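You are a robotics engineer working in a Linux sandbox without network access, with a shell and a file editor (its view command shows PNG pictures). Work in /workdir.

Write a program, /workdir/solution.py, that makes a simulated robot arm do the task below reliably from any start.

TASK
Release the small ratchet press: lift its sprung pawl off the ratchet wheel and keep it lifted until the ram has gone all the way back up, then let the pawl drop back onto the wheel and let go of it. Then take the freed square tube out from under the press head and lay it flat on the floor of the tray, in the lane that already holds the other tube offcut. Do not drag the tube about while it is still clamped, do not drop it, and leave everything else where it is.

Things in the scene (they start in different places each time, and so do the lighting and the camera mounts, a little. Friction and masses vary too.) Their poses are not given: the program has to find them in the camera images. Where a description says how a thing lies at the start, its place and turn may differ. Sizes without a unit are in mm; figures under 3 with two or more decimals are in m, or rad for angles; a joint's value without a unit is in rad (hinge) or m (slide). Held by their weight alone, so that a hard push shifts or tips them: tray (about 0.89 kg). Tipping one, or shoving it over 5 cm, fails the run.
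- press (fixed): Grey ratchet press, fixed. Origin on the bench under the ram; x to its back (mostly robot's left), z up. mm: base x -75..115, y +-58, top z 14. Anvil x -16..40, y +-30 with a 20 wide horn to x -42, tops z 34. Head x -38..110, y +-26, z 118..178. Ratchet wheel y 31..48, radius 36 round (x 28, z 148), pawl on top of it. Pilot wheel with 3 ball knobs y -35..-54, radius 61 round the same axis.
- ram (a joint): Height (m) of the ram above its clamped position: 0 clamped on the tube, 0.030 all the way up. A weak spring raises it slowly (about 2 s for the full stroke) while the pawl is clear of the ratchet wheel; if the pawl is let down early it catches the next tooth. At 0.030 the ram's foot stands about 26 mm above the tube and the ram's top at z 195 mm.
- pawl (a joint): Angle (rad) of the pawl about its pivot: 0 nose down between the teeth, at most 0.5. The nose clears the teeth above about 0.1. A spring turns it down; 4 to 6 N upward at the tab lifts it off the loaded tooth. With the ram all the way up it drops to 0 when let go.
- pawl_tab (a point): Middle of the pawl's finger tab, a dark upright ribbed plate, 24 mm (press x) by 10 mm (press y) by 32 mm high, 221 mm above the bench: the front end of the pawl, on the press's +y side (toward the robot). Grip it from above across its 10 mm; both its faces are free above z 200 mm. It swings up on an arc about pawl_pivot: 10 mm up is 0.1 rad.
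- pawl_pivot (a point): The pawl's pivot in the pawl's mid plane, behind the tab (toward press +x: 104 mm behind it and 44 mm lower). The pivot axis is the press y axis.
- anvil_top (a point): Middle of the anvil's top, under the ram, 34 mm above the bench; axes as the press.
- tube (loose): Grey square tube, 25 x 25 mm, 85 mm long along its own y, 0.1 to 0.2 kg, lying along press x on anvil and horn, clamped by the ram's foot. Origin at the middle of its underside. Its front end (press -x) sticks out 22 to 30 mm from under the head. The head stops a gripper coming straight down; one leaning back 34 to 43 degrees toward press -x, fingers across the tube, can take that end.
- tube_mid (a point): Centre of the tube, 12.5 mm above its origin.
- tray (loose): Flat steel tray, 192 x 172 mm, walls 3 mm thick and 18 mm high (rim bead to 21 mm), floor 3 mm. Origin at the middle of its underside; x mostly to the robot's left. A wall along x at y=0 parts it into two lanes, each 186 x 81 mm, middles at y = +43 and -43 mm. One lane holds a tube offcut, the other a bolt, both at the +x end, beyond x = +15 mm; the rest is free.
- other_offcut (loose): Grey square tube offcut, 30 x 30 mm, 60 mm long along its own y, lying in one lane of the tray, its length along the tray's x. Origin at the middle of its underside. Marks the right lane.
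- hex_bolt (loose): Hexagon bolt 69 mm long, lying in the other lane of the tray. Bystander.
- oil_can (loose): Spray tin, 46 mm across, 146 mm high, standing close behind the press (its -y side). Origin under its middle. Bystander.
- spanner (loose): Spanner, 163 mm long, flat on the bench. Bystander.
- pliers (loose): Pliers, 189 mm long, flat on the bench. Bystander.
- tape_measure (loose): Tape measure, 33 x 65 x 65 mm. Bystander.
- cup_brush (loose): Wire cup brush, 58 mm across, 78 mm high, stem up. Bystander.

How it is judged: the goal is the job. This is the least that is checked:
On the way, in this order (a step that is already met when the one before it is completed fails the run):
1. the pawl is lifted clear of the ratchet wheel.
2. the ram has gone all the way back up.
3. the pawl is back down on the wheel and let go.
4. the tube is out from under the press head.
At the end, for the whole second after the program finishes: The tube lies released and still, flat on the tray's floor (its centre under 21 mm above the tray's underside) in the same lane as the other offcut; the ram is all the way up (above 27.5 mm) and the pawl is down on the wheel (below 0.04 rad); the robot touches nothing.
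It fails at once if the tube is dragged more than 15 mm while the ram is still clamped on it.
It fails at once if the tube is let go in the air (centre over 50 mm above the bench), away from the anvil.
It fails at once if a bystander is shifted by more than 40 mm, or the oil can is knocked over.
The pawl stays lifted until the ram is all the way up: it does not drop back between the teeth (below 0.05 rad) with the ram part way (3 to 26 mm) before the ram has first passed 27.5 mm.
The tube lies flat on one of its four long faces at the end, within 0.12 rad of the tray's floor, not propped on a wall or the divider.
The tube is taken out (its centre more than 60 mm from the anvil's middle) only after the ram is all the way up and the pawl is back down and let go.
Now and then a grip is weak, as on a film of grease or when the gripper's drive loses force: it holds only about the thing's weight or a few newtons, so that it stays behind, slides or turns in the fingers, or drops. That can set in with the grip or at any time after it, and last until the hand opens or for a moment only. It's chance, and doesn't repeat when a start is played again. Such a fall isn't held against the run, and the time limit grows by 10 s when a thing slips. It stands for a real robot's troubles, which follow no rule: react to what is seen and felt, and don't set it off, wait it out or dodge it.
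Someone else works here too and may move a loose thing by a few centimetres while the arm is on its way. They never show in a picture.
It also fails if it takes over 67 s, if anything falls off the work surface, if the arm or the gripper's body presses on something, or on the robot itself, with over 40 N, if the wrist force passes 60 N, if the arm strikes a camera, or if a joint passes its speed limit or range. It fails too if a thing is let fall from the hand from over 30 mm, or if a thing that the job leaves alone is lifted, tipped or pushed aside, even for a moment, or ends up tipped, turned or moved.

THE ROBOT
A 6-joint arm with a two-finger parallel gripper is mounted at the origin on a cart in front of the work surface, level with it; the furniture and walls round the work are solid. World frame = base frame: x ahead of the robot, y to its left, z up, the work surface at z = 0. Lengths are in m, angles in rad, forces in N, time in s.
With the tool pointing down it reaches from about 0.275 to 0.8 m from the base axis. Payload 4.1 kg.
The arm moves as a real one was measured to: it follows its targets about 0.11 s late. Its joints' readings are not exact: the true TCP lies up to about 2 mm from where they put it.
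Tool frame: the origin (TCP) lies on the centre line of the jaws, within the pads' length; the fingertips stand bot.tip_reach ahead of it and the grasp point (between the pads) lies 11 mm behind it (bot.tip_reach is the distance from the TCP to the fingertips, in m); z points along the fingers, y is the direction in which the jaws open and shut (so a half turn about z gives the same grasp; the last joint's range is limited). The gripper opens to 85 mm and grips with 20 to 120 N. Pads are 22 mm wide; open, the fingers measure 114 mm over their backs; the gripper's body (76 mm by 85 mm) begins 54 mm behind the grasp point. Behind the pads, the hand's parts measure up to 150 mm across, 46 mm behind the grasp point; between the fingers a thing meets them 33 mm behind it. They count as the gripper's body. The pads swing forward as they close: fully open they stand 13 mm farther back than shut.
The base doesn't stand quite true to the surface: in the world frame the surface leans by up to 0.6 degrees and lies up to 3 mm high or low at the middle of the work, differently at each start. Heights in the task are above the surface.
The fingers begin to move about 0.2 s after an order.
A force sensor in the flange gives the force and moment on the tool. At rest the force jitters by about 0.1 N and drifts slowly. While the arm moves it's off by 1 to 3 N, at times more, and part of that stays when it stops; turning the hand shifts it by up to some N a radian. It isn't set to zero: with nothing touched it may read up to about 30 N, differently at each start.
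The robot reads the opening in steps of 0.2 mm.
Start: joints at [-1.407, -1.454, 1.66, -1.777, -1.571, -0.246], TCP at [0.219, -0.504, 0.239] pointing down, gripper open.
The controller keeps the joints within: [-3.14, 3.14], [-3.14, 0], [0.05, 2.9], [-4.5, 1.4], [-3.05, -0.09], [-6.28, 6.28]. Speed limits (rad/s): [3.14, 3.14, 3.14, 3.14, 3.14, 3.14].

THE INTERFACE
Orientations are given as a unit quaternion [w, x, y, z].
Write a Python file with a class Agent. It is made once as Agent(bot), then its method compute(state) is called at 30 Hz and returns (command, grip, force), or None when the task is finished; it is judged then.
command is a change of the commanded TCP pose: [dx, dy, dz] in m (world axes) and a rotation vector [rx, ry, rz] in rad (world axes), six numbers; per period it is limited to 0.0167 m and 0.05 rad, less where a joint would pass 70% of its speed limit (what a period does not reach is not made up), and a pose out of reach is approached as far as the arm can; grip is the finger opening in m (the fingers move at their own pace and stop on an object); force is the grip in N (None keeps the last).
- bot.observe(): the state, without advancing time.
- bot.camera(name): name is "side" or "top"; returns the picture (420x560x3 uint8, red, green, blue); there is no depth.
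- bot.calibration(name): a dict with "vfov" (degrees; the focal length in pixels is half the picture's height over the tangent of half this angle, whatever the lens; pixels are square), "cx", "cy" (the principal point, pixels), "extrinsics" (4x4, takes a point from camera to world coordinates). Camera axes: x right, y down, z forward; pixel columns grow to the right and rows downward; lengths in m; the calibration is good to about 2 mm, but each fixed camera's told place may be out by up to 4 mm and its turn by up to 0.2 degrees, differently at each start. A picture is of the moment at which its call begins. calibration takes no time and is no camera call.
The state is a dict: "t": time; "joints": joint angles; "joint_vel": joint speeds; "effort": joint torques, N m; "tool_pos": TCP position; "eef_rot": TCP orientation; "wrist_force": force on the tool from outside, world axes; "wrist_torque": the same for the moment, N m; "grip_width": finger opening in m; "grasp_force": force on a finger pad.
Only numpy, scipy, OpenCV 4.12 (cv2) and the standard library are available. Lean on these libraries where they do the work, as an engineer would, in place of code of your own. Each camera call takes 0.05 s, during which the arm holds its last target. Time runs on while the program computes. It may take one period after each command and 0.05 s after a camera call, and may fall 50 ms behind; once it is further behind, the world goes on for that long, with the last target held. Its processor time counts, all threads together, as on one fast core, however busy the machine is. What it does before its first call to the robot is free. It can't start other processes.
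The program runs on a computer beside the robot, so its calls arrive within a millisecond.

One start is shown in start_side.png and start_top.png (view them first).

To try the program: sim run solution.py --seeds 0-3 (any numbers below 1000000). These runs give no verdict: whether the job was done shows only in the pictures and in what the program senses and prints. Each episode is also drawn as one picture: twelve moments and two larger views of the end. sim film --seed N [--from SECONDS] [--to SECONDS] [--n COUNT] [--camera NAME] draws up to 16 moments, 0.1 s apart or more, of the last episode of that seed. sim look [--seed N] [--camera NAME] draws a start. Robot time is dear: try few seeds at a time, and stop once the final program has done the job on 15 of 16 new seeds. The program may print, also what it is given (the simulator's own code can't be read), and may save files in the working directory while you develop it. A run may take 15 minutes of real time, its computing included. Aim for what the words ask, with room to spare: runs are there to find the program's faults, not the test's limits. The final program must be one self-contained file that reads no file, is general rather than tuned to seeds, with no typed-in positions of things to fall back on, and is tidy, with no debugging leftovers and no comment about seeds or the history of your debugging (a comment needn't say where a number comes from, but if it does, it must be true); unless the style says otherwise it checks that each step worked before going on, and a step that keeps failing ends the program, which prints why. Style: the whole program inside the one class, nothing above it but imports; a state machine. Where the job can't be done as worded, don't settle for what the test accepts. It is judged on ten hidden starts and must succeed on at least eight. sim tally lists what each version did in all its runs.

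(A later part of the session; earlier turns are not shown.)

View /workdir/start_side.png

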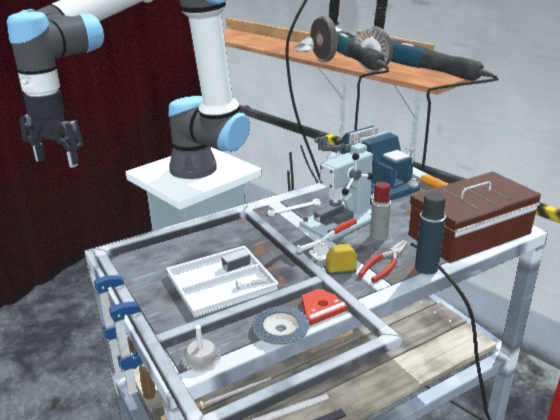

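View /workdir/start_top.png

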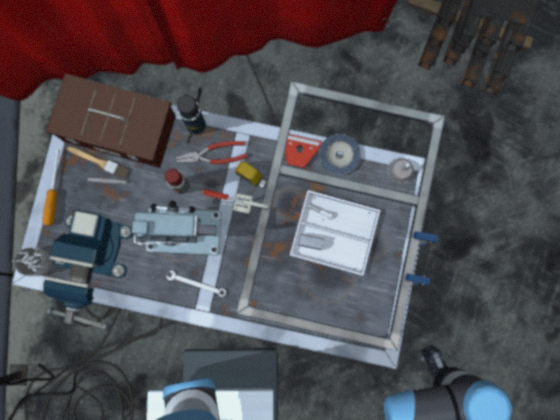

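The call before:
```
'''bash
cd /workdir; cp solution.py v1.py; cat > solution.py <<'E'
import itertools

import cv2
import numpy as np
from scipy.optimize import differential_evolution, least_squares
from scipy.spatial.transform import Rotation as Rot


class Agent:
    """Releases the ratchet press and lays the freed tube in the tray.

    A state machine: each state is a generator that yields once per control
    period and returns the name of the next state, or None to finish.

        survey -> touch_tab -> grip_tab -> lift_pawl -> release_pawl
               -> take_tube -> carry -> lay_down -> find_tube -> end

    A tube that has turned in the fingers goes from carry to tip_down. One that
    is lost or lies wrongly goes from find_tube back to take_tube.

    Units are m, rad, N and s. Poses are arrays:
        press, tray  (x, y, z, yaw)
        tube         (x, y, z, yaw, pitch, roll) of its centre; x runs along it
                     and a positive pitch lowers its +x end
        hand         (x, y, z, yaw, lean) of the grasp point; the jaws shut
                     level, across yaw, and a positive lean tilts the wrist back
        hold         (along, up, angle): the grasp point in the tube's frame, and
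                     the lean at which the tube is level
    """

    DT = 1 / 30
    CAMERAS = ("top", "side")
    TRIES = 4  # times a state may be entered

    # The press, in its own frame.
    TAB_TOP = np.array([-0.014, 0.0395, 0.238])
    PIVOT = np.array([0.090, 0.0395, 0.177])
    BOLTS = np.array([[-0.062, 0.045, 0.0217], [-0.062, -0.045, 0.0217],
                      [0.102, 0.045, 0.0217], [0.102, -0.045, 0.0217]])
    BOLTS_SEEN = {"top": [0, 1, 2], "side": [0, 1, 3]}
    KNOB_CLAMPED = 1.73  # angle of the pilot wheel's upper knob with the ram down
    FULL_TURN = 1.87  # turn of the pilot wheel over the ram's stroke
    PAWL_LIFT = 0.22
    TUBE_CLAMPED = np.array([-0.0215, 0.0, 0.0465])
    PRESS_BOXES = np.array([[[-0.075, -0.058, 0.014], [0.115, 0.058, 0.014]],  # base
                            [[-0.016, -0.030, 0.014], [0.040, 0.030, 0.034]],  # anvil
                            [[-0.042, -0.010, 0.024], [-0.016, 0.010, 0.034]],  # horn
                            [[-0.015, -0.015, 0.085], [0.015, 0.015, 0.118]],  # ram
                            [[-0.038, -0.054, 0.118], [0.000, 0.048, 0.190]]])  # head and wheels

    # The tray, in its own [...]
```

View /workdir/a.png

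```text
0 [np.float64(0.01), np.float64(0.88), np.float64(1.26), np.float64(1.64), np.float64(1.91), np.float64(1.9), np.float64(1.9), np.float64(1.9), np.float64(1.9), np.float64(1.9)] 0.0 0.0
   False (array([-0.007,  0.003, -0.04 ]), np.float64(1.87440625727764), array([-0.007,  0.002, -0.03 ]), np.float64(1.8739374043720782)) 0.71
   False (array([-0.007,  0.003, -0.03 ]), np.float64(1.6417049531940127), array([-0.007,  0.003, -0.035]), np.float64(1.6427695123707018)) 0.53
   place [-0.069 -0.043  0.027] 0.0 0.012748573555743142 1 0.024066686630249023
   True [np.float64(2.75), np.float64(2.75), np.float64(2.75), np.float64(2.75), np.float64(2.73)] True [-0.033 -0.044  0.014] [0.043 0.01  0.268] 1.5116586685180664
1 [np.float64(0.01), np.float64(0.88), np.float64(1.24), np.float64(1.64), np.float64(1.9), np.float64(1.9), np.float64(1.9), np.float64(1.9), np.float64(1.9), np.float64(1.91)] 0.0 0.0
   False (array([-0.008,  0.001,  0.055]), np.float64(1.7458833967042113), array([-0.008,  0.001,  0.05 ]), np.float64(1.7458425203873205)) 0.36
   False (array([-0.007,  0.002,  0.02 ]), np.float64(1.6983090598758162), array([-0.007,  0.002,  0.015]), np.float64(1.6972076160889042)) 0.39
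   place [-0.069  0.043  0.027] 0.0 0.012748573555743197 0 0.015462160110473633
   True [np.float64(2.79), np.float64(2.79), np.float64(2.79), np.float64(2.79), np.float64(2.79)] True [-0.036  0.041  0.018] [0.034 0.019 0.23 ] 1.2874763011932373
2 [np.float64(0.01), np.float64(0.87), np.float64(1.27), np.float64(1.6), np.float64(1.9), np.float64(1.9), np.float64(1.9), np.float64(1.9), np.float64(1.9), np.float64(1.9)] 0.0 0.17
   False (array([-0.006,  0.005, -0.06 ]), np.float64(1.7098649554450658), array([-0.006,  0.005, -0.06 ]), np.float64(1.7086086409035373)) 0.35
   False (array([-0.005,  0.004, -0.05 ]), np.float64(1.5032366505604227), array([-0.005,  0.004, -0.05 ]), np.float64(1.5045266905966246)) 0.39
   place [-0.068 -0.034  0.027] 0.10000000000000009 0.004070821039942514 1 0.015877723693847656
   True [np.float64(2.6), np.float64(2.6), np.float64(2.6), np.float64(2.6), np.float64(2.6)] True [-0.038 -0.046  0.012] [ 0.024 -0.023  0.23 ] 1.2663114070892334
3 [np.float64(0.01), np.float64(0.87), np.float64(1.25), np.float64(1.63), np.float64(1.89), np.float64(1.89), np.float64(1.89), np.float64(1.89), np.float64(1.89), np.float64(1.89)] 0.0 0.0
   False (array([-0.008,  0.005, -0.085]), np.float64(1.3078427864651494), array([-0.005,  0.013, -0.215]), np.float64(1.3417649454493268)) 0.41
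   False (array([-0.008,  0.002, -0.02 ]), np.float64(1.651238546722274), array([-0.009,  0.001,  0.   ]), np.float64(1.65755289840447)) 0.38
   place [-0.07   0.043  0.027] 0.0 0.012126856786577576 1 0.014919519424438477
   True [np.float64(2.51), np.float64(2.69), np.float64(2.7), np.float64(2.59), np.float64(2.62)] True [-0.031  0.042  0.018] [0.064 0.018 0.277] 1.3386316299438477
4 [np.float64(0.03), np.float64(0.86), np.float64(1.26), np.float64(1.63), np.float64(1.89), np.float64(1.89), np.float64(1.89), np.float64(1.89), np.float64(1.89), np.float64(1.89)] 0.0 0.04
   False (array([-0.005, -0.002,  0.015]), np.float64(1.0653449588205723), array([-0.006, -0.002,  0.005]), np.float64(1.0660173171695129)) 0.53
   False (array([-0.001,  0.001, -0.055]), np.float64(1.2925625063751298), array([-0.003,  0.005, -0.115]), np.float64(1.2935638301025345)) 0.51
   place [-0.064  0.043  0.027] 0.0 0.01349999999999996 1 0.02172088623046875
   True [np.float64(2.57), np.float64(2.57), np.float64(2.57), np.float64(2.57), np.float64(2.56)] True [-0.037  0.042  0.019] [-0.011 -0.029  0.291] 1.577190637588501
5 [np.float64(-0.02), np.float64(0.86), np.float64(1.24), np.float64(1.64), np.float64(1.93), np.float64(1.93), np.float64(1.93), np.float64(1.93), np.float64(1.93), np.float64(1.91)] 0.0 0.0
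   False (array([ 0.   ,  0.002, -0.05 ]), np.float64(1.6365759757749796), array([ 0.   ,  0.003, -0.055]), np.float64(1.6414284279786404)) 0.4
   True (array([ 0.   ,  0.004, -0.105]), np.float64(1.3205796450432978), array([-0.016,  0.014,  0.175]), np.float64(1.4594143004529259)) 0.43
   place [-0.079 -0.043  0.041] 0.0 0.01353901874289479 1 0.01575183868408203
   True [np.float64(2.75), np.float64(2.75), np.float64(2.75), np.float64(2.75), np.float64(2.75)] True [-0.038 -0.044  0.012] [0.026 0.005 0.237] 1.6324565410614014
6 [np.float64(-0.05), np.float64(0.88), np.float64(1.24), np.float64(1.63), np.float64(1.91), np.float64(1.91), np.float64(1.91), np.float64(1.92), np.float64(1.92), np.float64(1.91)] 0.0 0.03
   False (array([-0.008,  0.003, -0.04 ]), np.float64(1.6082338811793289), array([-0.008,  0.003, -0.04 ]), np.float64(1.6115295396903493)) 0.5
   False (array([-0.008,  0.002, -0.02 ]), np.float64(1.469036381304682), array([-0.009,  0.002, -0.02 ]), np.float64(1.4696355227327036)) 0.52
   place [-0.071 -0.043  0.027] 0.0 0.011505140017412 1 0.024661779403686523
   True [np.float64(2.67), np.float64(2.67), np.float64(2.67), np.float64(2.67), np.float64(2.67)] True [-0.033 -0.045  0.016] [0.075 0.029 0.331] 1.5944397449493408
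```

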